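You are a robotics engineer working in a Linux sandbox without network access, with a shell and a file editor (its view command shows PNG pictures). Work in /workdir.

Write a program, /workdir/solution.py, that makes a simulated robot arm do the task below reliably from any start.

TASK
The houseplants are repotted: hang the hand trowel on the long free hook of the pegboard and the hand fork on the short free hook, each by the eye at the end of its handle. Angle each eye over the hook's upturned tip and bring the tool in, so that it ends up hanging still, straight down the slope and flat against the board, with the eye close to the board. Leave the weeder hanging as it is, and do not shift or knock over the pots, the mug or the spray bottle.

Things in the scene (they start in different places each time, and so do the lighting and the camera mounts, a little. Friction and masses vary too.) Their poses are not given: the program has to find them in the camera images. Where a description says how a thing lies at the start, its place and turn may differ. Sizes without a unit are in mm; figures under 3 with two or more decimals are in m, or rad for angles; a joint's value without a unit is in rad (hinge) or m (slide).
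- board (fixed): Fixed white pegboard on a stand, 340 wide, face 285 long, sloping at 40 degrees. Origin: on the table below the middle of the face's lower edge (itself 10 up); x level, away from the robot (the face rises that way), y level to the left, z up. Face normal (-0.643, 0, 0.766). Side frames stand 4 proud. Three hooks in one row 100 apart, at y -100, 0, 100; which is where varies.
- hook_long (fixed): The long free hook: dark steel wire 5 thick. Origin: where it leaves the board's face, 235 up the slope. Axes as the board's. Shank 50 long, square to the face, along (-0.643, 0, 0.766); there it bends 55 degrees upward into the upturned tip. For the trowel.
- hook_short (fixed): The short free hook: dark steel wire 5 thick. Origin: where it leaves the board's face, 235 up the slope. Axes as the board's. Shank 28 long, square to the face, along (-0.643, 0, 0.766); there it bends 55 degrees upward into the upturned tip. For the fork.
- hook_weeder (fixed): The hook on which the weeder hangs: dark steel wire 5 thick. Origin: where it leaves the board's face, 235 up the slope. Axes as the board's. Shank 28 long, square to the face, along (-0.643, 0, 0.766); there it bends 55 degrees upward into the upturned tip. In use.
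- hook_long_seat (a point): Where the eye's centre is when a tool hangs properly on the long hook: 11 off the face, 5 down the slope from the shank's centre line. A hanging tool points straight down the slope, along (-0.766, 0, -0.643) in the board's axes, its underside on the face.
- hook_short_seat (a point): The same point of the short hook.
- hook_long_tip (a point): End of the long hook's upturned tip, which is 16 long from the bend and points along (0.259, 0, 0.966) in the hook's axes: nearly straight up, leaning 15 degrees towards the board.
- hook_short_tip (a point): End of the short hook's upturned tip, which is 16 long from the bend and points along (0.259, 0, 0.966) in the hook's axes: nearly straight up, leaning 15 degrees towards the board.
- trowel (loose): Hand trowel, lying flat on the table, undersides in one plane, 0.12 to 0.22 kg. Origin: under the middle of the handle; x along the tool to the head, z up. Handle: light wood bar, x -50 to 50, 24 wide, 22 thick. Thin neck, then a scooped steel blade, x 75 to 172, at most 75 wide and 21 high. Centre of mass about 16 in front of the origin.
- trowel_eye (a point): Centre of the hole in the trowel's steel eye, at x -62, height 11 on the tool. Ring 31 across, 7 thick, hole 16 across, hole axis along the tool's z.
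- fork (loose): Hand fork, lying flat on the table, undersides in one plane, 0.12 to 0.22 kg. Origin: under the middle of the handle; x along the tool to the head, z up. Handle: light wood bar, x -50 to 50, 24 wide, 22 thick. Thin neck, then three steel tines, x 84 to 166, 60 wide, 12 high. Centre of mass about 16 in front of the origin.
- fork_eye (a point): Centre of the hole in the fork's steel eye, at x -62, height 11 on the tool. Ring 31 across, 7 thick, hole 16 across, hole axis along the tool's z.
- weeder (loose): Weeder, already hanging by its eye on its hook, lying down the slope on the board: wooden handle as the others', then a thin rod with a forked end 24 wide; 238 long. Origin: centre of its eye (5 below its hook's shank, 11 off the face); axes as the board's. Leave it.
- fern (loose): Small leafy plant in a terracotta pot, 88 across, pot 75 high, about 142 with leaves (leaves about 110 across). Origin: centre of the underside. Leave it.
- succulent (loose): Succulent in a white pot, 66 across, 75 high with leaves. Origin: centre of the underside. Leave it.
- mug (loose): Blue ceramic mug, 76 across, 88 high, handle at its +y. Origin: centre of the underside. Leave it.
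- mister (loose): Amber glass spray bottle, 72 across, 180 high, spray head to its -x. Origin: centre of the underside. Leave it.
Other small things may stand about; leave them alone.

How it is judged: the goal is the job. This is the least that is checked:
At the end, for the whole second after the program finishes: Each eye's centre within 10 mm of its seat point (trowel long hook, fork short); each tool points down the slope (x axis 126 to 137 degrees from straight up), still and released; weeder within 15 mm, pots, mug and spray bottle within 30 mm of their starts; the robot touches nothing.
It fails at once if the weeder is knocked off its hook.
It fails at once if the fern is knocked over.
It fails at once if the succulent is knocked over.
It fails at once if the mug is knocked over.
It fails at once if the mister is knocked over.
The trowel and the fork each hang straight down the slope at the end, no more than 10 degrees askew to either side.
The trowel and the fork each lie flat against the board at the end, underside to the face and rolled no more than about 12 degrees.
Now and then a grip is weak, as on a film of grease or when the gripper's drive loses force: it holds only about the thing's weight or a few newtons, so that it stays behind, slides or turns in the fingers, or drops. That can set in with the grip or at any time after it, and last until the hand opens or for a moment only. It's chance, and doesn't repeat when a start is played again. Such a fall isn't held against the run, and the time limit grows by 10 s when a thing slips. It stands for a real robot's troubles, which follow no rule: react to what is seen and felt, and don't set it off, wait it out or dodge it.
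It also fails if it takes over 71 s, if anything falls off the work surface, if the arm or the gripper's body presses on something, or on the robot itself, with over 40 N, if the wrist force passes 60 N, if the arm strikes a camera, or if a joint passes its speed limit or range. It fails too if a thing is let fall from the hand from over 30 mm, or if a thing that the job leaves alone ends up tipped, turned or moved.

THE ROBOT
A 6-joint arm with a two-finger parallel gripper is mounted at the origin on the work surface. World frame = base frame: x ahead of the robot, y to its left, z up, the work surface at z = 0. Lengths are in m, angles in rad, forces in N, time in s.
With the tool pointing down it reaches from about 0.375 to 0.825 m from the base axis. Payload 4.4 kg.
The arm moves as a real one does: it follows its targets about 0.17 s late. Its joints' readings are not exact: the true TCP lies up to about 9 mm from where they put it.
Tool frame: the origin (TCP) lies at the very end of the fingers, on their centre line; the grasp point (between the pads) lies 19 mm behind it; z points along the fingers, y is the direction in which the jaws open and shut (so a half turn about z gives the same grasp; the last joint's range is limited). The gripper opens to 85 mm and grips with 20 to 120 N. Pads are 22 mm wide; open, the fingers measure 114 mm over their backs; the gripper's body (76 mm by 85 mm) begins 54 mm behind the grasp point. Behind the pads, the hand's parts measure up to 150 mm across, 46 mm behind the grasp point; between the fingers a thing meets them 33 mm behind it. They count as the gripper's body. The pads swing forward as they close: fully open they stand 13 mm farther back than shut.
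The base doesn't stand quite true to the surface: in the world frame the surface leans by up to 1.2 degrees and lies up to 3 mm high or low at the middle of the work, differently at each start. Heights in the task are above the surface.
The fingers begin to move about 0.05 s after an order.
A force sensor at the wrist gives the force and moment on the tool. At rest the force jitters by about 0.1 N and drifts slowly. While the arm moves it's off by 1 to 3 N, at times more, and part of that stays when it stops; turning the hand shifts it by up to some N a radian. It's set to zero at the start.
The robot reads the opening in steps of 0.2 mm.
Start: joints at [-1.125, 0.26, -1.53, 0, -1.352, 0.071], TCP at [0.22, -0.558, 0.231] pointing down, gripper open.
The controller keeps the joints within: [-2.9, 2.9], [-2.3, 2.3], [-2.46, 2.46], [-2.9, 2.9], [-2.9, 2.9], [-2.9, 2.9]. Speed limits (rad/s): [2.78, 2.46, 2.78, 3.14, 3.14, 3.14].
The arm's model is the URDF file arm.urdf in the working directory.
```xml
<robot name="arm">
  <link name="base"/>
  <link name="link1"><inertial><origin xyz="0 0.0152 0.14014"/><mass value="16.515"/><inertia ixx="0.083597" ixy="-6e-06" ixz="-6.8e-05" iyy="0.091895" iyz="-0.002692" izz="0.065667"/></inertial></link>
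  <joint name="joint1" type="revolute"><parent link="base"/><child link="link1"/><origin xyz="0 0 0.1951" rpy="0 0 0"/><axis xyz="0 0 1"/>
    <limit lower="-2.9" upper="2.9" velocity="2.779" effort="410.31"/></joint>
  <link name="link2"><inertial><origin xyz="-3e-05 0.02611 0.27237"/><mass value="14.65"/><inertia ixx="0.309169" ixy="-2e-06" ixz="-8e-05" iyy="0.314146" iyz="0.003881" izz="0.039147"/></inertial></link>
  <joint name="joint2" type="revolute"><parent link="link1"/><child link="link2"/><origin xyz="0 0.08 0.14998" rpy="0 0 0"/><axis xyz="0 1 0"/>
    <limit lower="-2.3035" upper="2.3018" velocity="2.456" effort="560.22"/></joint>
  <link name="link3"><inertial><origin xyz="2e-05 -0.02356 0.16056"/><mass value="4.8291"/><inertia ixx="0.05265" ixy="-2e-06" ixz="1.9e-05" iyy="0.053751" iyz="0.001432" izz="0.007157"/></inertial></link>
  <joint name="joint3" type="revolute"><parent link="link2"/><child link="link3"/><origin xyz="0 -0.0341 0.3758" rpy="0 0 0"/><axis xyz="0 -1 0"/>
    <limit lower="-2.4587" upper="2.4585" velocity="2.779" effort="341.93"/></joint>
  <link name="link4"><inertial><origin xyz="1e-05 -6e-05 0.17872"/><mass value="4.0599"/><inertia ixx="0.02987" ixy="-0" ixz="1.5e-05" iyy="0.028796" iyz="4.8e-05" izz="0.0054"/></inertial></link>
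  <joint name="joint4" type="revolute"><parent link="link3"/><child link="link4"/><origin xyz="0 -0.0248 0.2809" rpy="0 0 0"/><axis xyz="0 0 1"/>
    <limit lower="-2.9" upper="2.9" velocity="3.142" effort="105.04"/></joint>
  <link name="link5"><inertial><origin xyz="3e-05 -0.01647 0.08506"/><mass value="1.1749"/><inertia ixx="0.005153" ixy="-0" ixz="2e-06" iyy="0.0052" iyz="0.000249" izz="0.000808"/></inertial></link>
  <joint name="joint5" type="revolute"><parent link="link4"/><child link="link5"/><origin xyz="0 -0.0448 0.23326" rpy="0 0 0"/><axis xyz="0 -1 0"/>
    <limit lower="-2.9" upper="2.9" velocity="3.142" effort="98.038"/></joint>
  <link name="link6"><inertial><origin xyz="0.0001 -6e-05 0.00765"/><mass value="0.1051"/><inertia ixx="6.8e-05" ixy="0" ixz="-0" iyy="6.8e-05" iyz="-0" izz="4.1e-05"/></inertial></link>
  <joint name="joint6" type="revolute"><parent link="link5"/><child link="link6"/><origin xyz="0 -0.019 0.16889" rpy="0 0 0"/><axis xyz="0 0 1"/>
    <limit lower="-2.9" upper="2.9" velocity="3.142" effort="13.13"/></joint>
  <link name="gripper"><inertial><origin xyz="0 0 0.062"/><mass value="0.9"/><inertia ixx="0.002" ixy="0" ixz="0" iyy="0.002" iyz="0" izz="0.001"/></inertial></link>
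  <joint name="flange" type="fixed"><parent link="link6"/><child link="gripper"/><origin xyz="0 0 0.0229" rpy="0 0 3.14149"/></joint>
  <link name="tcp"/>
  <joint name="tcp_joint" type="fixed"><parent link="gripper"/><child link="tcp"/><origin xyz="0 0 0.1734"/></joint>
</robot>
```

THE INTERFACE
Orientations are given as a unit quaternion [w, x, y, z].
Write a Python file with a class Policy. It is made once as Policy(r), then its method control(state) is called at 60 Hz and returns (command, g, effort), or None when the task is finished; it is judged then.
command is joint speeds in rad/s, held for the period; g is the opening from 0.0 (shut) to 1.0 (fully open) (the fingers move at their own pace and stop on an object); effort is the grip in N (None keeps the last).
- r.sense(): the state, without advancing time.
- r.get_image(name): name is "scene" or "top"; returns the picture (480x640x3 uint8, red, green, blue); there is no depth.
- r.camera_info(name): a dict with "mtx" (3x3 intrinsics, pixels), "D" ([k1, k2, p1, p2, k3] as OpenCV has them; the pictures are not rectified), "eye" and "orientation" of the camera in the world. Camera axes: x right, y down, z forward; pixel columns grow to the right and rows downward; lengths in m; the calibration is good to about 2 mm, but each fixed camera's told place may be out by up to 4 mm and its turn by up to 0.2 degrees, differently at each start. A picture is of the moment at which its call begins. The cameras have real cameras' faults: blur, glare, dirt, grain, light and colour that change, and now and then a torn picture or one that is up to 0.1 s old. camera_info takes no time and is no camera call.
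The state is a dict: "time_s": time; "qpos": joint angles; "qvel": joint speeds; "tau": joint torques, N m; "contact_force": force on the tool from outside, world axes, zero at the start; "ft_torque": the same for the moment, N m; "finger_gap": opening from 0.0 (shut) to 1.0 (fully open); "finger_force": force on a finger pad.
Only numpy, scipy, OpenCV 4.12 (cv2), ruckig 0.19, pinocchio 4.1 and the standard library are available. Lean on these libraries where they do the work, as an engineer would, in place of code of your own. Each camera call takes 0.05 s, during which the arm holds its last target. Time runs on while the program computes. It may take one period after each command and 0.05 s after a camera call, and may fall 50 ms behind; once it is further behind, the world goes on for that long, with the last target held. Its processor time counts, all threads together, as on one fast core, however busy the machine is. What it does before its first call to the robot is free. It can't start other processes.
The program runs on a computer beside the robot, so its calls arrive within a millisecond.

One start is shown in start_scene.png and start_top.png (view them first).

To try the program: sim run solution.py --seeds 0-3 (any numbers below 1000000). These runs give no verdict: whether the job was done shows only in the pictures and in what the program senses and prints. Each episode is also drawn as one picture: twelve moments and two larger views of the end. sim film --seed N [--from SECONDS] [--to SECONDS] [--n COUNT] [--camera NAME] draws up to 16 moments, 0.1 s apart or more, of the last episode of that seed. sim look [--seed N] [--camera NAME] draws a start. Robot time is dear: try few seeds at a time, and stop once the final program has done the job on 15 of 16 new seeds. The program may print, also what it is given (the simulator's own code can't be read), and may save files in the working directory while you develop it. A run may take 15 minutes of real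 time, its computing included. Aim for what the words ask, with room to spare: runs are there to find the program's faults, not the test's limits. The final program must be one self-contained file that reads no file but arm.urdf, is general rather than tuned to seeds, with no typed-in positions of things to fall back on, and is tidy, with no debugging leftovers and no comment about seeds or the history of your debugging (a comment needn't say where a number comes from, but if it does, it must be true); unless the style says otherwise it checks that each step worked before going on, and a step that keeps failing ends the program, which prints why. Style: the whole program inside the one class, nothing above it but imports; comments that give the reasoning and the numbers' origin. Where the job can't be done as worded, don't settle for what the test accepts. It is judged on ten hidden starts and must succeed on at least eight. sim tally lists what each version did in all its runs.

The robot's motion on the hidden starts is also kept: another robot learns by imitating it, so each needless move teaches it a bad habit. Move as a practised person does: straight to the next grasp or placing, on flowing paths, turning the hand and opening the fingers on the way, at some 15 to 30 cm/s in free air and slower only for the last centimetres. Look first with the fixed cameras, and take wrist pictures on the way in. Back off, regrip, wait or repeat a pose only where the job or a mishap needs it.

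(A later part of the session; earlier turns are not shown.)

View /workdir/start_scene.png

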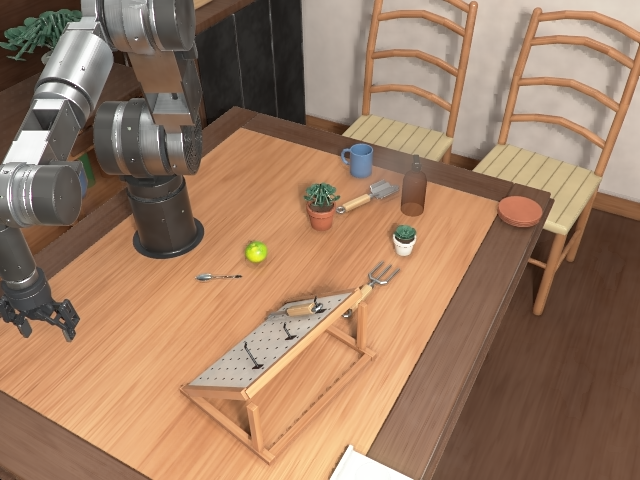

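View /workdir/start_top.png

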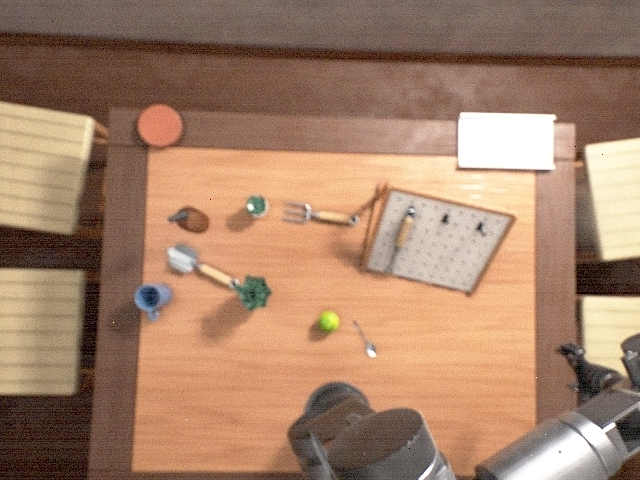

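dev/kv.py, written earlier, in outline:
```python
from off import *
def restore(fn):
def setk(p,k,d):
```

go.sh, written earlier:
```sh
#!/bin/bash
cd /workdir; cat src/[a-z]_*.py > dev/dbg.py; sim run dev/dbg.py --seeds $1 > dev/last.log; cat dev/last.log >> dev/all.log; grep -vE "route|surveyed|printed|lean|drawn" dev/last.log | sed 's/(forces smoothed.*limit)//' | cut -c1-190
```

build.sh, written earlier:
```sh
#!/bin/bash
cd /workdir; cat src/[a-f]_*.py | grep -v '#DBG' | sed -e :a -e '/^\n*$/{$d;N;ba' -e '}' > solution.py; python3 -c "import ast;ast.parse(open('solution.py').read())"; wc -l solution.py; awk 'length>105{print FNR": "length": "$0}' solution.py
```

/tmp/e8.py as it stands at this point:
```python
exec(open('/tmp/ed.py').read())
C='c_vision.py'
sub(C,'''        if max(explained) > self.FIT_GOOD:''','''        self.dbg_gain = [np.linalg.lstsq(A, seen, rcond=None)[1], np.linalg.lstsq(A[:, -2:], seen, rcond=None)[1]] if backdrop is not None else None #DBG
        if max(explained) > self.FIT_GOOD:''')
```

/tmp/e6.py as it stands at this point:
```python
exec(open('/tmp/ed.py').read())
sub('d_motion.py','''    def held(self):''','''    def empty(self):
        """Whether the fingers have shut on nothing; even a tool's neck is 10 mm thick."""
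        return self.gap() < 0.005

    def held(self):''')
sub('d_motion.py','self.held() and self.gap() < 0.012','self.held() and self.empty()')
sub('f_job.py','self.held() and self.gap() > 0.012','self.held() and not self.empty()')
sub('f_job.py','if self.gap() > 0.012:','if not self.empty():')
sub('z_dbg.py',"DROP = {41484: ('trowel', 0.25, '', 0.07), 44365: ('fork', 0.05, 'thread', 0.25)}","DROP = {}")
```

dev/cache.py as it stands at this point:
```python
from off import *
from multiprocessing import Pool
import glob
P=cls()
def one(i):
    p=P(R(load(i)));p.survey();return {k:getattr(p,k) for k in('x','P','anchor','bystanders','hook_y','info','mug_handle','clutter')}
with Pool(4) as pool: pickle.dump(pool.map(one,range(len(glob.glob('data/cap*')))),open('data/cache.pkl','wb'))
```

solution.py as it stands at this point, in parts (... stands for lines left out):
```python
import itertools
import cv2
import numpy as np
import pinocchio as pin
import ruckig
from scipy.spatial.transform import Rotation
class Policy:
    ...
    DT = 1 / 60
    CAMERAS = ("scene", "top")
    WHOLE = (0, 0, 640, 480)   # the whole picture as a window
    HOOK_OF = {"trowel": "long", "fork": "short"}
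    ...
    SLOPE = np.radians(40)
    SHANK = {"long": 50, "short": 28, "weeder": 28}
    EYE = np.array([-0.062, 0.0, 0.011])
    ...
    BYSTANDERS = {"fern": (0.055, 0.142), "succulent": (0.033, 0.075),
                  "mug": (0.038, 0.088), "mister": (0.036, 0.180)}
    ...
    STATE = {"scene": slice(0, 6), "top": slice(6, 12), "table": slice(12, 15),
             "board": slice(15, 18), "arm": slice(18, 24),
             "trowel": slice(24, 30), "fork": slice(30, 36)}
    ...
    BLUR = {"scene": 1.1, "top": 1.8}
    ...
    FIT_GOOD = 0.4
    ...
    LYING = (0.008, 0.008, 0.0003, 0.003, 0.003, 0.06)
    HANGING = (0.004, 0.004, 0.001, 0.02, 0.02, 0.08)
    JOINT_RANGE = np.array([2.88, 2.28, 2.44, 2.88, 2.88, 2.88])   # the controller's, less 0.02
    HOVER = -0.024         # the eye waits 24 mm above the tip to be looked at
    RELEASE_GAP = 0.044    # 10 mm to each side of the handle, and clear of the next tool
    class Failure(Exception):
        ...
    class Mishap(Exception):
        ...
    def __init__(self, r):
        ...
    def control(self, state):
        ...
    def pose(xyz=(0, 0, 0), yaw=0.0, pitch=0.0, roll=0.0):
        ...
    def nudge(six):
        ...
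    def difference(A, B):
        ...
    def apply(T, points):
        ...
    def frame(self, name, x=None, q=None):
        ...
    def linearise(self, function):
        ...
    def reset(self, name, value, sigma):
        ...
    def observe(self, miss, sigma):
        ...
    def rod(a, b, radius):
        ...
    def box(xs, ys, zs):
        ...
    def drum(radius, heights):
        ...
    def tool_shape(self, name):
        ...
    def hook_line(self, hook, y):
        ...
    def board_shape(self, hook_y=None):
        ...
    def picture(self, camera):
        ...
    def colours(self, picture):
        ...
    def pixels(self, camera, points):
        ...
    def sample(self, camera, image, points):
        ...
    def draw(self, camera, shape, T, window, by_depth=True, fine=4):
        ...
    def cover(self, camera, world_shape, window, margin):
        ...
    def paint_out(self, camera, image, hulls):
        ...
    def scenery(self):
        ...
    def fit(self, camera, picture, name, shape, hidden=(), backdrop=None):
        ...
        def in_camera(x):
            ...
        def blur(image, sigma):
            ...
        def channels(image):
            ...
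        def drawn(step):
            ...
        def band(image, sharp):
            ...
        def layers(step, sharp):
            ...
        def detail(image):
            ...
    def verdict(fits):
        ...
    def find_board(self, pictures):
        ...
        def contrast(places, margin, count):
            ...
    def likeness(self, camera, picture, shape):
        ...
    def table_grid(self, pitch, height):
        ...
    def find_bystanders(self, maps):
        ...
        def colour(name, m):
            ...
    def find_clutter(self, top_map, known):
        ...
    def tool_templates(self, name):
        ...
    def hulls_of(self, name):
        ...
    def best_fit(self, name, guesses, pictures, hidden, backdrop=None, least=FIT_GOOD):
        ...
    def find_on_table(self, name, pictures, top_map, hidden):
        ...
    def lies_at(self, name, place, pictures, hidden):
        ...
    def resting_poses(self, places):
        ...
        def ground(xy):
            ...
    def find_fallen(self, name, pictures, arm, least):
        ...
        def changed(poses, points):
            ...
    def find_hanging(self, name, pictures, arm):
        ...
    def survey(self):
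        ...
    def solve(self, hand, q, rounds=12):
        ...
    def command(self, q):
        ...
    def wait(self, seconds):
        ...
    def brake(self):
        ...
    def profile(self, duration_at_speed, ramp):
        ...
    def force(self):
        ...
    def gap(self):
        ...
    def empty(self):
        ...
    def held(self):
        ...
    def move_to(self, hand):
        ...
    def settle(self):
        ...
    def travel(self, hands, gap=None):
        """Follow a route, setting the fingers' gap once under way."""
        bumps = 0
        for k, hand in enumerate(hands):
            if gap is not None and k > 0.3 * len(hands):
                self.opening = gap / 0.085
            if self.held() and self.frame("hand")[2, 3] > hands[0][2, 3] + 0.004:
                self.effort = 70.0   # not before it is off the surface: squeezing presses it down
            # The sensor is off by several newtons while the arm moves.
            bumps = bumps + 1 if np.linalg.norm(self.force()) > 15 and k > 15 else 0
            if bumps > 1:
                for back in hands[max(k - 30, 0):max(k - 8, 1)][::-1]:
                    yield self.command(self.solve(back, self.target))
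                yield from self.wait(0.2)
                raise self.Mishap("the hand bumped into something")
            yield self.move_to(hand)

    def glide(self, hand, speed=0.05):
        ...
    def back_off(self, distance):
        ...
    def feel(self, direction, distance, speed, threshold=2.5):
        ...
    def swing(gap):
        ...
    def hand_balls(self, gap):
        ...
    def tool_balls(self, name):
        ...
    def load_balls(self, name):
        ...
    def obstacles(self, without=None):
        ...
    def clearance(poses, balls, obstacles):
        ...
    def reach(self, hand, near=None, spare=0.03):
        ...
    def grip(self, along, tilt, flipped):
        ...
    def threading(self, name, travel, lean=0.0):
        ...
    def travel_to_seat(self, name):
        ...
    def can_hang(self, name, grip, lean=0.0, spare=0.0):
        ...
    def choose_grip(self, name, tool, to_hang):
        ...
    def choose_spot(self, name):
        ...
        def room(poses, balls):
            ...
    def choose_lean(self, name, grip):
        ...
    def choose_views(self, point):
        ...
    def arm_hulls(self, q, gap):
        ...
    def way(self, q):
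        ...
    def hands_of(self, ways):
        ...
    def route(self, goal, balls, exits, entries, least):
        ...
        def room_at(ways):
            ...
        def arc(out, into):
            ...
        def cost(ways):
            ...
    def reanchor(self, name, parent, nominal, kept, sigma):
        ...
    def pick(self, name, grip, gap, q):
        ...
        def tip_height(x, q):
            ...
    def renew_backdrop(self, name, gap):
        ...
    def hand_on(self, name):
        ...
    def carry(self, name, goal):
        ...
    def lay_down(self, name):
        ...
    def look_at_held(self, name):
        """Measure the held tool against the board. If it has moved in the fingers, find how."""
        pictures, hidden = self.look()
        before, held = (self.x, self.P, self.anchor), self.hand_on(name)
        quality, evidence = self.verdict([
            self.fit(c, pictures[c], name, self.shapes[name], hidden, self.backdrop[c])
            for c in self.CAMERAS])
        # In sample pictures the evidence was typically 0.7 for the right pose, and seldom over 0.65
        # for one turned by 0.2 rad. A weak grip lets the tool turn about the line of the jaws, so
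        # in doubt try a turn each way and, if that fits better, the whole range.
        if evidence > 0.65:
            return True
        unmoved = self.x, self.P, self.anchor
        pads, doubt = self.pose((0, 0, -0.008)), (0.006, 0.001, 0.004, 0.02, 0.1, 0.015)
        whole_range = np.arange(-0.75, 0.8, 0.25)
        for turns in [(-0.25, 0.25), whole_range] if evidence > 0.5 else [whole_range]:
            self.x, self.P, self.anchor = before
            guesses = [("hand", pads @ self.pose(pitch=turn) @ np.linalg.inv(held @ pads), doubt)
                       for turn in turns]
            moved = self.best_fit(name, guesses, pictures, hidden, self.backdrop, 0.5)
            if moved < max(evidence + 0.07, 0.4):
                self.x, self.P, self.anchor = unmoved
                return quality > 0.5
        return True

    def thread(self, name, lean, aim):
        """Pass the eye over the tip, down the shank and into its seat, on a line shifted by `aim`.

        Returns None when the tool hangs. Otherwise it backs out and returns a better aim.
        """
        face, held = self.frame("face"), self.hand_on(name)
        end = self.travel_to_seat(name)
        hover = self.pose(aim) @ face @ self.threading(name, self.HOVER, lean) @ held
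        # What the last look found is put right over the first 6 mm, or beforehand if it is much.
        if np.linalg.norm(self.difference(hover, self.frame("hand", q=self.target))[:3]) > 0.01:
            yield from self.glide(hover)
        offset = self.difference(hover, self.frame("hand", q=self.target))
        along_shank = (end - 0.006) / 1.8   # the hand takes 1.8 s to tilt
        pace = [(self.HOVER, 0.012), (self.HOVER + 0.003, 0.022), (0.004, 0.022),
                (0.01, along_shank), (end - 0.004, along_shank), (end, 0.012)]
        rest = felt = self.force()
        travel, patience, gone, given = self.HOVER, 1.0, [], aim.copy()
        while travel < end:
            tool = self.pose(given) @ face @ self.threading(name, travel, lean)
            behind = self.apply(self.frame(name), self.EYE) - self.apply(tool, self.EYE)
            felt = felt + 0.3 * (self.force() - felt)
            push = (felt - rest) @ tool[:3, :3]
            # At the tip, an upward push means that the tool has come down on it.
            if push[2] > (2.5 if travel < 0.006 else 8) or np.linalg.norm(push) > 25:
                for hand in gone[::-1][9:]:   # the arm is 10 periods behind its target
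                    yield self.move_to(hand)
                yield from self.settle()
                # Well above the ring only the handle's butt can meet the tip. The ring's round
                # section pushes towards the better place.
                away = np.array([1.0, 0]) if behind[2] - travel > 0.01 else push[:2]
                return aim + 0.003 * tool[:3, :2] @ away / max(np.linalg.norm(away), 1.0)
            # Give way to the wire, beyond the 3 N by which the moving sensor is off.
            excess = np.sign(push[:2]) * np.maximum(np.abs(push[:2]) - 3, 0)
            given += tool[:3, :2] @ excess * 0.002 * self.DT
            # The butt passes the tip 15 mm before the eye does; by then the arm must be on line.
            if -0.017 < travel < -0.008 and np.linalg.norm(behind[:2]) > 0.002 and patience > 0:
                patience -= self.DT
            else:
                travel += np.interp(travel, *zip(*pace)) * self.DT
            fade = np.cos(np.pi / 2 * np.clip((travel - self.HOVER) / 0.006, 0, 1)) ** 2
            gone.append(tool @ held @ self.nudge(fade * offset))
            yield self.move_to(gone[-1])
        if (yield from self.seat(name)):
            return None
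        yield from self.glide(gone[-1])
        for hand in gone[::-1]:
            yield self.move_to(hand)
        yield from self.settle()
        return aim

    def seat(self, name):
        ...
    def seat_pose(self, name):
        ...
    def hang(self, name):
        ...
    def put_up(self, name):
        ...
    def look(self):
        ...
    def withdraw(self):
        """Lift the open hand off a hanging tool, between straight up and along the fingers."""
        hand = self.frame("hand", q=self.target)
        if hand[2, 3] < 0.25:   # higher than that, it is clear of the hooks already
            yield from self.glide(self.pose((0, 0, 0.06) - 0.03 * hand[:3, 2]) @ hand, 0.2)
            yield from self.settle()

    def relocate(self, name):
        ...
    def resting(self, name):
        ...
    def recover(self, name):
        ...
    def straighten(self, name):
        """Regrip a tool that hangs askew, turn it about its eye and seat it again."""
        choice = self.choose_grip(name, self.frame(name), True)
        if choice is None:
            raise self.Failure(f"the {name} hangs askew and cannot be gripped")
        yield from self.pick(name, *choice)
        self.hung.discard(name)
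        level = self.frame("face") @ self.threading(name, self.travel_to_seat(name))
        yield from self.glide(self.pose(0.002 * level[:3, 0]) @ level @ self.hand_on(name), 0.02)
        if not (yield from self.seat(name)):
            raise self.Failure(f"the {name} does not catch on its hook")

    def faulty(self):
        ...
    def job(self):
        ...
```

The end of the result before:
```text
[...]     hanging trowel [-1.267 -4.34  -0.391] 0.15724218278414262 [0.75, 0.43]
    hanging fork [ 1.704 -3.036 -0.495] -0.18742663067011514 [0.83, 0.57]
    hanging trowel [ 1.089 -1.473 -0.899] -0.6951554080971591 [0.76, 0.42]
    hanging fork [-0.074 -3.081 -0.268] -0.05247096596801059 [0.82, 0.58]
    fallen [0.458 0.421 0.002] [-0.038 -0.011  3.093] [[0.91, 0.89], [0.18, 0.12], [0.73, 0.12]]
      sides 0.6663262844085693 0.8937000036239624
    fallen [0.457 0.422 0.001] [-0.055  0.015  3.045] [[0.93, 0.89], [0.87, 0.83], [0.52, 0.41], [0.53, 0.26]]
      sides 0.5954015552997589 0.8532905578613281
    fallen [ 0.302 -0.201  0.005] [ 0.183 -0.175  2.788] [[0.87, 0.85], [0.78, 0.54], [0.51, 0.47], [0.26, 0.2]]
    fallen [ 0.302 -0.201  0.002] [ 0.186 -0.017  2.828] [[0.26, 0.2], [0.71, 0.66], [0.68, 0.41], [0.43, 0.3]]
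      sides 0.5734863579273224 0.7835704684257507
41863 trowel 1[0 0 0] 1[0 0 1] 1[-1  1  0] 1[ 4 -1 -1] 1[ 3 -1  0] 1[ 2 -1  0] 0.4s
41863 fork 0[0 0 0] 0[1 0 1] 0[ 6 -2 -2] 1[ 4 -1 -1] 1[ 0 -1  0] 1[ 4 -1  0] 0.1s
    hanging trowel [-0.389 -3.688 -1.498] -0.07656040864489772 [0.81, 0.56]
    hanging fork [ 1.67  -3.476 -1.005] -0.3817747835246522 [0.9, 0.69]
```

```bash
cd /workdir; export OMP_NUM_THREADS=1 OPENBLAS_NUM_THREADS=1; cat > /tmp/e10.py <<'EOF'
exec(open('/tmp/ed.py').read())
D,F='d_motion.py','f_job.py'
sub(F,"whole_range = np.arange(-0.75, 0.8, 0.25)","whole_range = (-0.5, -0.25, 0, 0.25, 0.5)")
between(D,"    def glide","    def feel",'''    def line(self, hand, speed=0.05):
        """Hand poses, one per period, of a short straight move."""
        start = self.frame("hand", q=self.target)
        change = self.difference(start, hand)
        duration = max(np.linalg.norm(change[:3]) / speed, np.linalg.norm(change[3:]) / 0.5)
        return [start @ self.nudge(s * change) for s in self.profile(duration, 0.25)]

    def back_off(self, distance):
        """Retreat along the fingers from a contact, whatever the force."""
        back = self.frame("hand", q=self.target) @ self.pose((0, 0, -distance))
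        for hand in self.line(back, 0.2):
            yield self.move_to(hand)

''')
sub(F,"self.glide(hover)","self.travel(self.line(hover))")
sub(F,'''        yield from self.glide(gone[-1])
        for hand in gone[::-1]:''','''        for hand in self.line(gone[-1]) + gone[::-1]:''')
sub(F,'''            yield from self.glide(self.pose((0, 0, 0.06) - 0.03 * hand[:3, 2]) @ hand, 0.2)
''','''            away = self.pose((0, 0, 0.06) - 0.03 * hand[:3, 2]) @ hand
            yield from self.travel(self.line(away, 0.2))
''')
sub(F,'''        yield from self.glide(self.pose(0.002 * level[:3, 0]) @ level @ self.hand_on(name), 0.02)
''','''        straight = self.pose(0.002 * level[:3, 0]) @ level @ self.hand_on(name)
        yield from self.travel(self.line(straight, 0.02))
''')
sub(D,"Follow a route, setting the fingers' gap once under way.","Follow a route, backing off from any bump, and set the fingers' gap once under way.")
EOF
python3 /tmp/e10.py; dev/build.sh; python3 -m pyflakes solution.py; grep -n "glide\|dbg\|note(\|self.tag\|keep(" solution.py; sed -n 1,105p solution.py; python3 dev/cache.py; python3 -c "
import pickle;print(len(pickle.load(open('data/cache.pkl','rb'))))"
```

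```text
1580 solution.py
import itertools

import cv2
import numpy as np
import pinocchio as pin
import ruckig
from scipy.spatial.transform import Rotation


class Policy:
    """Hangs the trowel and the fork on the pegboard.

    The eye clears the wire by only 5.5 mm, less than the errors of the arm (9 mm) and of either
    camera (4 mm and 0.2 degrees). So one Kalman filter holds all those errors together with the
    poses of the table, the board and the tools. It is fed by fitting drawn models to the pictures
    and by touch. The last picture shows the eye just above the tip, where the errors cancel, and
    the wrist's force sensor guides the rest.

    The job is written as generators that yield one command per control period.
    Lengths are in m, except in the shape models, which are in mm like the task's description.
    """

    DT = 1 / 60
    CAMERAS = ("scene", "top")
    WHOLE = (0, 0, 640, 480)   # the whole picture as a window
    HOOK_OF = {"trowel": "long", "fork": "short"}

    # From the task's description.
    SLOPE = np.radians(40)
    SHANK = {"long": 50, "short": 28, "weeder": 28}
    EYE = np.array([-0.062, 0.0, 0.011])
    # Radius and height of the things to keep clear of (fern: its leaves; mug: without handle).
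    BYSTANDERS = {"fern": (0.055, 0.142), "succulent": (0.033, 0.075),
                  "mug": (0.038, 0.088), "mister": (0.036, 0.180)}

    # The filter's state. Six numbers are a shift and a rotation vector. The table has a height
    # and two leans, the board has x, y and yaw on the table, and the arm has its joints' offsets.
    STATE = {"scene": slice(0, 6), "top": slice(6, 12), "table": slice(12, 15),
             "board": slice(15, 18), "arm": slice(18, 24),
             "trowel": slice(24, 30), "fork": slice(30, 36)}

    # Blur of each camera in pixels, measured by fitting the models to sample pictures.
    BLUR = {"scene": 1.1, "top": 1.8}

    # A fit counts if the drawing explains this share of the picture's detail around it.
    FIT_GOOD = 0.4
    # Doubt (shift and turn) about a guess at a tool that lies flat, and at one that hangs.
    LYING = (0.008, 0.008, 0.0003, 0.003, 0.003, 0.06)
    HANGING = (0.004, 0.004, 0.001, 0.02, 0.02, 0.08)

    JOINT_RANGE = np.array([2.88, 2.28, 2.44, 2.88, 2.88, 2.88])   # the controller's, less 0.02
    HOVER = -0.024         # the eye waits 24 mm above the tip to be looked at
    RELEASE_GAP = 0.044    # 10 mm to each side of the handle, and clear of the next tool

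    class Failure(Exception):
        """A step that cannot be done; the message says why."""

    class Mishap(Exception):
        """A step that went wrong but is worth another try."""

    def __init__(self, r):
        cv2.setNumThreads(1)
        self.r = r
        self.arm = pin.buildModelFromUrdf("arm.urdf")
        self.arm_data = self.arm.createData()
        self.tcp = self.arm.getFrameId("tcp")
        self.shapes = {name: self.tool_shape(name) for name in self.HOOK_OF}
        self.templates = {name: self.tool_templates(name) for name in self.HOOK_OF}

        # Standard deviations: about half of the bounds that the task gives.
        sigma = np.zeros(36)
        sigma[self.STATE["scene"]] = sigma[self.STATE["top"]] = [0.002] * 3 + [0.0012] * 3
        sigma[self.STATE["table"]] = [0.002, 0.01, 0.01]
        sigma[self.STATE["arm"]] = 0.004
        self.x, self.P = np.zeros(36), np.diag(sigma ** 2)
        # The offsets the filter found on average in trials: the hand is about 8 mm higher
        # than it reads.
        self.x[self.STATE["arm"]] = (-0.0017, -0.006, 0.0045, 0, 0, 0)
        self.anchor = {}       # tool: (the frame it rests in, its nominal pose in that frame)
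        self.bystanders = {}   # name: (x, y)
        self.mug_handle = 0.0  # its bearing from the mug
        self.clutter = []      # (x, y, radius) of unlisted things
        self.hook_y = {}       # hook: y on the board in mm
        self.hung = set()
        self.propped = set()   # fallen tools that do not lie flat on a surface
        self.last_lay = None   # anchor of the tool in hand before it was taken
        self.lost_at = None    # where a missing tool was last believed to be
        self.bare = {}         # camera: picture with the free hooks still empty
        self.backdrop = {}     # camera: picture of the scene without the tool in hand

        self.info = {name: r.camera_info(name) for name in self.CAMERAS}
        self.state = r.sense()
        self.target = np.array(self.state["qpos"])
        self.speed, self.opening, self.effort = np.zeros(6), 1.0, 20.0
        self.steps = self.job()

    def control(self, state):
        self.state = state
        try:
            return next(self.steps, None)
        except self.Failure as reason:
            print(f"Stopped at {state['time_s']:.1f} s: {reason}")
            return None

    # ---------------------------------------------------------------- frames and the filter
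64
```

```bash
cd /workdir; sim run solution.py --seeds 100-103 | tee -a dev/final.log | sed 's/(forces smoothed.*limit)//'
```

```text
seed 100: stopped at 23.07 s: the force at the wrist passed 60 N (23.07 s, 2.13 s of it while the program computed)
  peaks : {'wrist_N': 60.21, 'joint_speed': 0.45}
  printed:
    The trowel is on its hook at 17.0 s.
seed 101: ran (41.3 s, 2.65 s of it while the program computed)
  peaks : {'wrist_N': 23.37, 'joint_speed': 0.46}
  printed:
    The trowel is on its hook at 25.9 s.
    The fork is on its hook at 38.1 s.
    Both tools are seen to hang well at 39.8 s.
seed 102: ran (34.5 s, 2.57 s of it while the program computed)
  peaks : {'wrist_N': 14.99, 'joint_speed': 0.28}
  printed:
    The trowel is on its hook at 19.1 s.
    The fork is on its hook at 31.0 s.
    Both tools are seen to hang well at 33.0 s.
seed 103: ran (34.36 s, 2.94 s of it while the program computed)
  peaks : {'wrist_N': 12.86, 'joint_speed': 0.5}
  printed:
    The trowel is on its hook at 17.0 s.
    The fork is on its hook at 30.9 s.
    Both tools are seen to hang well at 32.9 s.
seed 100 drawn, picture: /workdir/pics/film_118_100.png
seed 101 drawn, picture: /workdir/pics/film_118_101.png
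seed 102 drawn, picture: /workdir/pics/film_118_102.png
seed 103 drawn, picture: /workdir/pics/film_118_103.png
4 run
```

```bash
cd /workdir; dev/go.sh 100; grep -E "route|data/" dev/last.log; f=$(grep -o "data/run_[0-9]*.pkl" dev/last.log); python3 - $f <<'EOF'
import pickle,numpy as np,sys
np.set_printoptions(precision=2,suppress=True,linewidth=200)
d=pickle.load(open(sys.argv[1],'rb'));print(d['x'][12:15],d['by'])
for l in d['L'][-150:][::2]:
    if l['time_s']<24: print('%.2f'%l['time_s'],l['hand'][:3,3]*1000,'%.1f'%(85*l['finger_gap']),'%.1f'%l['finger_force'],np.array(l['contact_force']),np.array(l['ft_torque']))
EOF
```

View /workdir/pics/film_118_100.png

```text
seed 100: ran (40.02 s, 2.72 s of it while the program computed)
  peaks : {'wrist_N': 20.56, 'joint_speed': 0.44}
    data/run_45813.pkl
    0.0 trowel grip [0.016 0.    0.004] 0.0 (0.064, array([ 0.265,  0.56 , -1.632,  0.002, -0.97 , -0.674]))
    8.4 touch -0.0028 [ 0.001  0.011 -0.002]
    9.0 gap 0.0235 20.1601 [0.964 0.604 3.557]
    12.0 look [0.805 0.611] [-3.246  1.028 -1.834] inhand [ -0.413  -0.154  -0.673 -11.225 -10.785   1.484] arm [-3.33  -7.726  6.767 -0.074  0.664 -0.152]
    12.0 wide look 0.6022 [-5.632  1.095 -1.693]
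    15.9 waited 0.0833
    16.9 tug [ 7.489  2.213 15.544]
    The trowel is on its hook at 16.9 s.
    17.2 fork fetch grip [0.035 0.    0.01 ] -0.5299 (0.064, array([ 0.381,  0.172, -2.191,  0.819, -0.537,  1.703]))
    21.8 gap 0.0233 20.246 [2.072 0.728 1.829]
    24.2 fork grip [0.016 0.    0.004] 0.0 (0.064, array([ 0.708,  0.31 , -1.979,  0.007, -0.877, -0.45 ]))
    28.6 gap 0.0235 20.4972 [0.746 1.644 7.54 ]
    32.3 look [0.856 0.797] [ 0.874 -0.128  0.658] inhand [  3.1    -0.125  -3.798  -1.352 -10.867  -4.134] arm [-3.381 -7.776  7.14   0.039  1.22   0.165]
    35.6 waited 0.0
    36.7 tug [ 8.986  0.114 16.449]
    The fork is on its hook at 36.7 s.
    38.4 hanging trowel [ 0.562  1.148 -0.933] -0.4076 [0.69, 0.46]
    38.4 hanging fork [ 3.75  -0.112 -1.198] -0.2273 [0.82, 0.66]
    Both tools are seen to hang well at 38.4 s.
1 run
    data/run_45813.pkl
    0.0 pick route ([array([-0.,  0.,  0.]), array([0.001, 0.   , 0.05 ])], np.float64(0.03654146575674355)) doubt 0.0035
    9.0 carry route ([array([-0.024, -0.041,  0.099]), array([0.  , 0.  , 0.02])], np.float64(0.0))
    17.2 pick route ([array([0.  , 0.  , 0.08]), array([-0.054, -0.128,  0.227])], np.float64(0.26901798740113314)) doubt 0.0011
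    21.8 carry route ([array([-0.043, -0.025,  0.049]), array([0.  , 0.  , 0.02])], np.float64(0.30205649785637934))
    24.2 pick route ([array([0.  , 0.  , 0.04]), array([0.001, 0.   , 0.05 ])], np.float64(0.4557532386973824)) doubt 0.0011
    28.6 carry route ([array([-0.041, -0.024,  0.099]), array([0.  , 0.  , 0.02])], np.float64(0.0))
[ 0.    0.01 -0.  ] {'fern': array([0.55, 0.31]), 'succulent': array([0.68, 0.29]), 'mug': array([0.37, 0.55]), 'mister': array([0.53, 0.5 ])}
```

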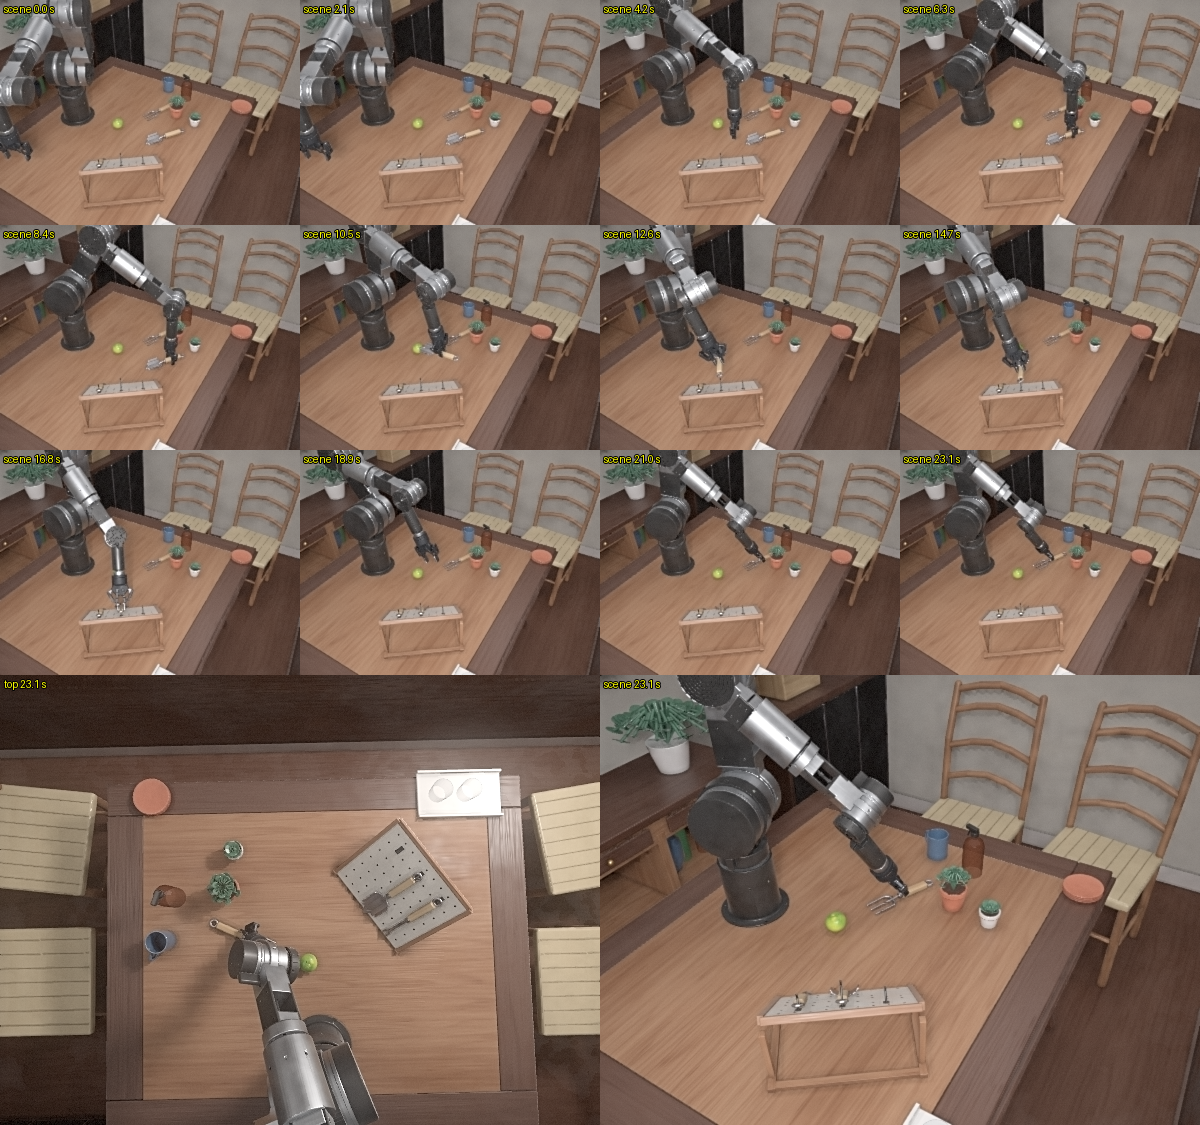

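```bash
cd /workdir; export OMP_NUM_THREADS=1; cat > dev/tr.py <<'EOF'
from kv import *
f,t0,t1=sys.argv[1],float(sys.argv[2]),float(sys.argv[3]);d,p=restore(f'data/run_{f}.pkl');p.x=d['x']
np.set_printoptions(precision=1,suppress=True)
for l in d['L'][::3]:
    if t0<l['time_s']<t1:
        Ti=np.linalg.inv(p.frame('table'));a,b=[Ti@p.frame('hand',q=l[k]) for k in('qpos','target')]
        print('%.2f'%l['time_s'],1000*a[:3,3],1000*b[:3,3],'rot',np.degrees(p.difference(b,a)[3:]),'%.1f %.0f'%(85*l['finger_gap'],l['finger_force']),np.array(l['contact_force']))
EOF
python3 dev/tr.py 45813 21.2 24.4; python3 dev/tr.py 43377 10.6 12.4
```

```text
21.21 [453.  301.8  15.4] [450.6 300.9  10.3] rot [ 0.3 -0.3 -0.2] 64.1 0 [-0.2 -0.2 -0.2]
21.26 [452.9 301.9  14.9] [450.6 300.9  10.3] rot [ 0.2 -0.3 -0.2] 64.1 0 [-0.6 -0.2 -0.1]
21.31 [452.6 301.8  14. ] [450.6 300.9  10.3] rot [ 0.2 -0.3 -0.1] 64.1 0 [-0.1 -0.1  0. ]
21.36 [452.1 301.6  12.9] [450.6 300.9  10.3] rot [ 0.2 -0.2 -0.1] 64.1 0 [-0.5 -0.1 -0.1]
21.41 [451.5 301.4  11.9] [450.6 300.9  10.3] rot [ 0.1 -0.1 -0.1] 64.1 0 [-0.4  0.8 -0.7]
21.46 [451.1 301.2  11. ] [450.6 300.9  12.3] rot [ 0.  -0.1 -0. ] 64.1 0 [-0.4  0.5 -0.4]
21.89 [451.2 300.8  11. ] [450.6 300.9  12.3] rot [0.1 0.  0.2] 23.3 20 [-0.4  0.4 -2.1]
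21.94 [451.5 300.8  11.5] [450.6 300.9  12.8] rot [ 0.1 -0.   0.1] 23.3 20 [ 0.3 -0.1 -1.7]
21.99 [451.8 300.9  12.1] [450.5 300.9  14.4] rot [ 0.1 -0.   0.1] 23.3 20 [-0.  -0.1 -1.6]
22.04 [452.2 300.8  12.6] [449.3 300.2  17.7] rot [ 0.2 -0.1  0.1] 23.3 20 [ 0.1 -0.4 -1.9]
22.09 [452.5 300.8  13.3] [443.1 296.7  22.8] rot [ 0.2 -0.1  0.1] 23.3 20 [-0.3  0.2 -1.8]
22.14 [452.5 300.8  14.7] [435.2 292.2  29.3] rot [ 0.2 -0.   0.1] 23.3 20 [-0.9  0.4 -2.7]
22.19 [451.9 300.6  17.6] [428.6 288.4  36.4] rot [ 0.1 -0.   0. ] 21.8 74 [ 0.6  0.8 -2.8]
22.24 [449.1 299.2  21.4] [421.9 284.7  43. ] rot [ 0.1 -0.   0. ] 21.8 73 [ 1.6  1.1 -3. ]
22.29 [443.5 296.5  26. ] [415.6 281.3  48.3] rot [-0.   0.1  0. ] 21.8 73 [ 0.8 -0.7 -3.3]
22.34 [436.3 293.2  31.7] [410.2 278.7  51.2] rot [-0.1  0.1 -0. ] 21.8 73 [-1.1  0.  -1.7]
22.39 [429.3 289.9  38.7] [406.3 277.   51.5] rot [-0.1  0.  -0.2] 21.8 73 [-0.9 -0.  -0.7]
22.44 [423.5 287.1  46.3] [403.8 276.2  49.8] rot [ 0.  -0.2 -0.4] 21.8 73 [-1.5 -0.8 -1.7]
22.49 [419.5 285.1  53.5] [402.4 276.1  46.9] rot [ 0.3 -0.5 -0.6] 21.8 73 [-0.7  0.3 -3.2]
22.54 [417.  283.9  59.1] [401.6 276.1  43.6] rot [ 0.6 -0.9 -0.8] 21.8 73 [-0.8  0.4 -1. ]
22.59 [415.1 283.1  62. ] [401.  276.1  40.2] rot [ 0.8 -1.1 -1. ] 21.8 73 [0.4 0.9 0.2]
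22.64 [412.3 282.   60.9] [400.7 276.2  36.6] rot [ 0.8 -1.  -1. ] 21.8 73 [0.3 0.3 1. ]
22.69 [408.7 281.2  56.8] [400.7 276.2  32.9] rot [ 0.5 -0.8 -1.2] 21.8 73 [-0.5 -1.1 -1.2]
22.74 [406.2 280.8  51.2] [400.7 276.2  29.3] rot [ 0.3 -0.6 -0.9] 21.8 73 [ 0.2  0.1 -0.7]
22.79 [404.1 279.8  44.3] [400.7 276.2  25.9] rot [ 0.1 -0.4 -0.7] 21.8 73 [-0.5  0.9 -2.4]
22.84 [401.8 278.5  36.7] [400.8 276.2  23.2] rot [-0.1 -0.1 -0.4] 21.8 73 [-1.2  1.3 -1.7]
22.89 [399.7 277.2  29.5] [400.8 276.2  21.7] rot [-0.3  0.2 -0.2] 21.8 73 [-0.4  0.8 -2.6]
22.94 [398.  276.   23.5] [400.8 276.2  21.2] rot [-0.5  0.4  0.1] 21.8 73 [-1.5  0.6 -2.2]
22.99 [396.8 275.1  18.9] [400.8 276.2  21.1] rot [-0.6  0.6  0.2] 21.8 73 [-0.5  0.5 -2.8]
23.04 [396.4 274.6  16.3] [400.8 276.2  21.1] rot [-0.6  0.7  0.3] 21.8 73 [-0.8 -0.  -3. ]
23.09 [396.7 274.5  15.6] [400.8 276.2  21.1] rot [-0.5  0.6  0.3] 21.8 73 [-0.5  0.1 -2.4]
23.14 [397.4 274.8  16. ] [400.8 276.2  21.1] rot [-0.5  0.5  0.3] 21.8 73 [ 0.1  0.5 -2.6]
23.19 [398.2 275.1  16.9] [400.8 276.2  21.1] rot [-0.4  0.4  0.2] 21.8 73 [-0.5  0.2 -2.6]
23.24 [399.1 275.5  18.2] [400.8 276.2  20.6] rot [-0.2  0.3  0.1] 21.8 73 [-0.3  0.6 -2. ]
23.29 [400.  275.9  19.6] [400.8 276.2  20.1] rot [-0.1  0.2  0.1] 21.8 73 [ 0.2  0.1 -1.9]
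23.34 [400.9 276.2  20.8] [400.8 276.2  19.6] rot [-0.  0. -0.] 21.8 73 [ 0.2 -0.2 -2.4]
23.39 [401.6 276.6  21.6] [400.8 276.2  19.1] rot [ 0.1 -0.1 -0.1] 21.8 73 [-0.2  0.3 -1.2]
23.44 [401.9 276.8  21.9] [400.8 276.2  18.6] rot [ 0.1 -0.1 -0.1] 21.8 73 [-0.7  0.  -2.1]
23.49 [402.2 277.   22. ] [400.8 276.2  18.1] rot [ 0.1 -0.2 -0.1] 21.8 73 [-0.6 -0.1 -2.1]
23.54 [402.5 277.2  22.1] [400.8 276.2  17.6] rot [ 0.2 -0.2 -0.2] 21.8 73 [-0.3  0.  -1.7]
23.59 [402.8 277.2  22.2] [400.8 276.2  17.1] rot [ 0.2 -0.3 -0.2] 21.8 73 [-0.2  0.  -1.7]
23.64 [403.  277.1  21.9] [400.8 276.2  16.6] rot [ 0.3 -0.3 -0.2] 21.8 73 [ 0.  -0.2 -2.2]
23.69 [402.9 276.9  21.2] [400.8 276.2  16.1] rot [ 0.2 -0.3 -0.2] 21.8 73 [ 0.  -0.4 -2.2]
23.74 [402.5 276.7  20.2] [400.8 276.2  16.1] rot [ 0.2 -0.2 -0.1] 21.8 73 [ 0.4 -0.2 -1.4]
23.79 [401.9 276.5  18.8] [400.8 276.2  16.1] rot [ 0.1 -0.2 -0.1] 21.8 73 [ 0.2  0.6 -1.6]
23.84 [401.2 276.2  17.5] [400.8 276.2  16.1] rot [ 0.1 -0.1 -0. ] 21.8 73 [ 0.1  0.4 -2.4]
23.89 [400.6 276.   16.3] [400.8 276.2  16.1] rot [ 0. -0.  0.] 21.8 73 [-0.1  0.4 -1.7]
23.94 [400.2 275.8  15.6] [400.8 276.2  16.1] rot [-0.   0.1  0. ] 21.8 73 [-0.4  0.7 -2.7]
23.99 [400.  275.7  15.2] [400.8 276.2  16.1] rot [-0.1  0.1  0. ] 21.8 73 [-0.3  0.4 -2.2]
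24.04 [400.  275.8  15.2] [400.8 276.2  16.1] rot [-0.1  0.1  0. ] 27.7 0 [-0.1  0.1 -0. ]
24.09 [400.  275.8  15.2] [400.8 276.2  16.1] rot [-0.1  0.1  0.1] 35.1 0 [-0.2  0.1  0.1]
24.14 [400.  275.8  15.2] [400.8 276.2  16.1] rot [-0.1  0.1  0. ] 42.5 0 [-0.1  0.1 -0. ]
24.19 [400.  275.8  15.2] [400.8 276.2  16.1] rot [-0.1  0.1  0. ] 49.8 0 [-0.1  0.3 -0.1]
24.24 [400.  275.8  15.2] [400.8 276.2  16.1] rot [-0.1  0.1  0. ] 53.8 0 [-0.1  0.1  0.1]
24.37 [400.  275.8  15.2] [400.8 276.2  16.5] rot [-0.1  0.1  0. ] 54.0 0 [ 0.   0.  -0.1]
10.62 [382.5 297.   46.4] [388.5 293.1  42.5] rot [2.5 0.2 3.1] 21.6 72 [-0.  -0.5 -1.7]
10.68 [384.4 296.9  47.4] [388.9 293.2  40.7] rot [1.7 0.1 2.4] 21.6 72 [-0.  -0.6 -1.9]
10.72 [385.8 296.8  48.1] [389.1 293.2  37.8] rot [1.1 0.1 1.8] 21.6 72 [ 0.2 -1.1 -1. ]
10.78 [387.  297.1  48. ] [389.  293.3  34.3] rot [0.5 0.  1.3] 21.6 72 [ 0.7 -0.5 -1. ]
10.82 [387.9 297.8  46.9] [389.  293.3  30.7] rot [0.  0.  0.9] 21.6 72 [-0.2 -0.9 -1.4]
10.88 [388.8 298.7  45.1] [389.  293.4  27.6] rot [-0.3  0.   0.8] 21.6 72 [-0.  -0.9 -0.5]
10.93 [389.5 299.2  42.4] [388.9 293.4  25.2] rot [-0.5  0.   0.7] 21.6 72 [ 0.4  0.6 -0.8]
10.97 [389.7 298.5  38.3] [388.9 293.4  24.1] rot [-0.5  0.   0.6] 21.6 72 [ 0.9 -0.2 -2.3]
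11.03 [389.4 296.7  33.3] [388.9 293.4  23.7] rot [-0.3  0.   0.3] 21.6 72 [ 1.6 -0.6 -2.1]
11.07 [388.9 294.4  28.4] [388.9 293.4  23.7] rot [-0. -0.  0.] 21.6 72 [-0.1 -0.5 -3. ]
11.12 [388.3 292.2  24.3] [388.9 293.4  23.7] rot [ 0.2 -0.1 -0.2] 21.6 72 [-0.5 -1.  -2.4]
11.18 [387.9 290.7  21.6] [388.9 293.4  23.7] rot [ 0.4 -0.1 -0.4] 21.6 72 [ 0.3 -0.8 -2. ]
11.22 [387.8 290.1  20.4] [388.9 293.4  23.7] rot [ 0.4 -0.1 -0.5] 21.6 72 [ 0.1 -0.9 -1.7]
11.28 [387.9 290.3  20.3] [388.9 293.4  23.6] rot [ 0.4 -0.1 -0.4] 21.6 72 [ 0.2 -0.7 -1.3]
11.32 [388.  290.6  20.5] [388.9 293.4  23.1] rot [ 0.3 -0.1 -0.4] 21.6 72 [-0.2 -0.6 -1.5]
11.38 [388.1 291.1  20.9] [388.9 293.4  22.6] rot [ 0.3 -0.1 -0.3] 21.6 72 [ 0.5 -1.  -1.3]
11.43 [388.3 291.7  21.4] [388.9 293.4  22.1] rot [ 0.2 -0.  -0.2] 21.6 72 [ 0.5 -1.  -1.6]
11.47 [388.5 292.3  21.9] [388.9 293.4  21.6] rot [ 0.1 -0.  -0.2] 21.6 72 [ 0.5 -1.2 -1.2]
11.53 [388.6 292.8  22.2] [388.9 293.4  21. ] rot [ 0.1 -0.  -0.1] 21.6 72 [ 0.6 -1.2 -1.2]
11.57 [388.8 293.1  22.2] [388.9 293.4  20.5] rot [ 0. -0. -0.] 21.6 72 [ 0.3 -1.1 -1.3]
11.62 [388.9 293.3  22.2] [388.9 293.4  20. ] rot [-0. -0.  0.] 21.6 72 [ 0.4 -0.7 -1.6]
11.68 [389.  293.6  22.2] [388.9 293.4  19.5] rot [-0.1  0.   0.1] 21.6 72 [ 0.4 -0.6 -1.6]
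11.72 [389.1 293.8  22.1] [388.9 293.4  19. ] rot [-0.1  0.   0.1] 21.6 72 [ 0.3 -0.7 -1.7]
11.78 [389.2 294.1  22.1] [388.9 293.4  18.7] rot [-0.1  0.   0.2] 21.6 72 [ 0.2 -0.5 -1.5]
11.82 [389.2 294.3  22. ] [388.9 293.4  18.7] rot [-0.2  0.   0.2] 21.6 72 [-0.  -0.  -1.4]
11.88 [389.2 294.3  21.6] [388.9 293.4  18.7] rot [-0.2  0.   0.2] 21.6 72 [ 0.5  0.  -1.6]
11.93 [389.1 294.   21. ] [388.9 293.4  18.7] rot [-0.2  0.   0.2] 21.6 72 [-0.2  0.1 -1.9]
11.97 [389.  293.5  20.3] [388.9 293.4  18.7] rot [-0.1  0.   0.1] 21.6 72 [ 0.1 -0.8 -1.3]
12.03 [388.8 293.   19.6] [388.9 293.4  18.7] rot [-0.  0.  0.] 21.6 72 [-0.  -0.9 -1.5]
12.07 [388.6 292.5  18.9] [388.9 293.4  18.7] rot [ 0. -0. -0.] 23.0 28 [ 0.1 -0.6 -1.1]
12.12 [388.6 292.4  18.6] [388.9 293.4  18.7] rot [ 0.  -0.  -0.1] 29.9 0 [ 0.5 -0.7  0.2]
12.18 [388.7 292.8  18.6] [388.9 293.4  18.7] rot [ 0. -0. -0.] 37.2 0 [ 0.3 -0.8  0.1]
12.22 [388.9 293.3  18.7] [388.9 293.4  18.7] rot [-0. -0. -0.] 44.6 0 [ 0.2 -0.6  0.1]
12.28 [389.  293.7  18.9] [388.9 293.4  18.7] rot [-0. -0.  0.] 52.1 0 [ 0.1 -0.9  0.5]
12.38 [389.1 294.   19. ] [388.9 293.4  18.7] rot [-0. -0.  0.] 54.0 0 [ 0.4 -1.   0.3]
```

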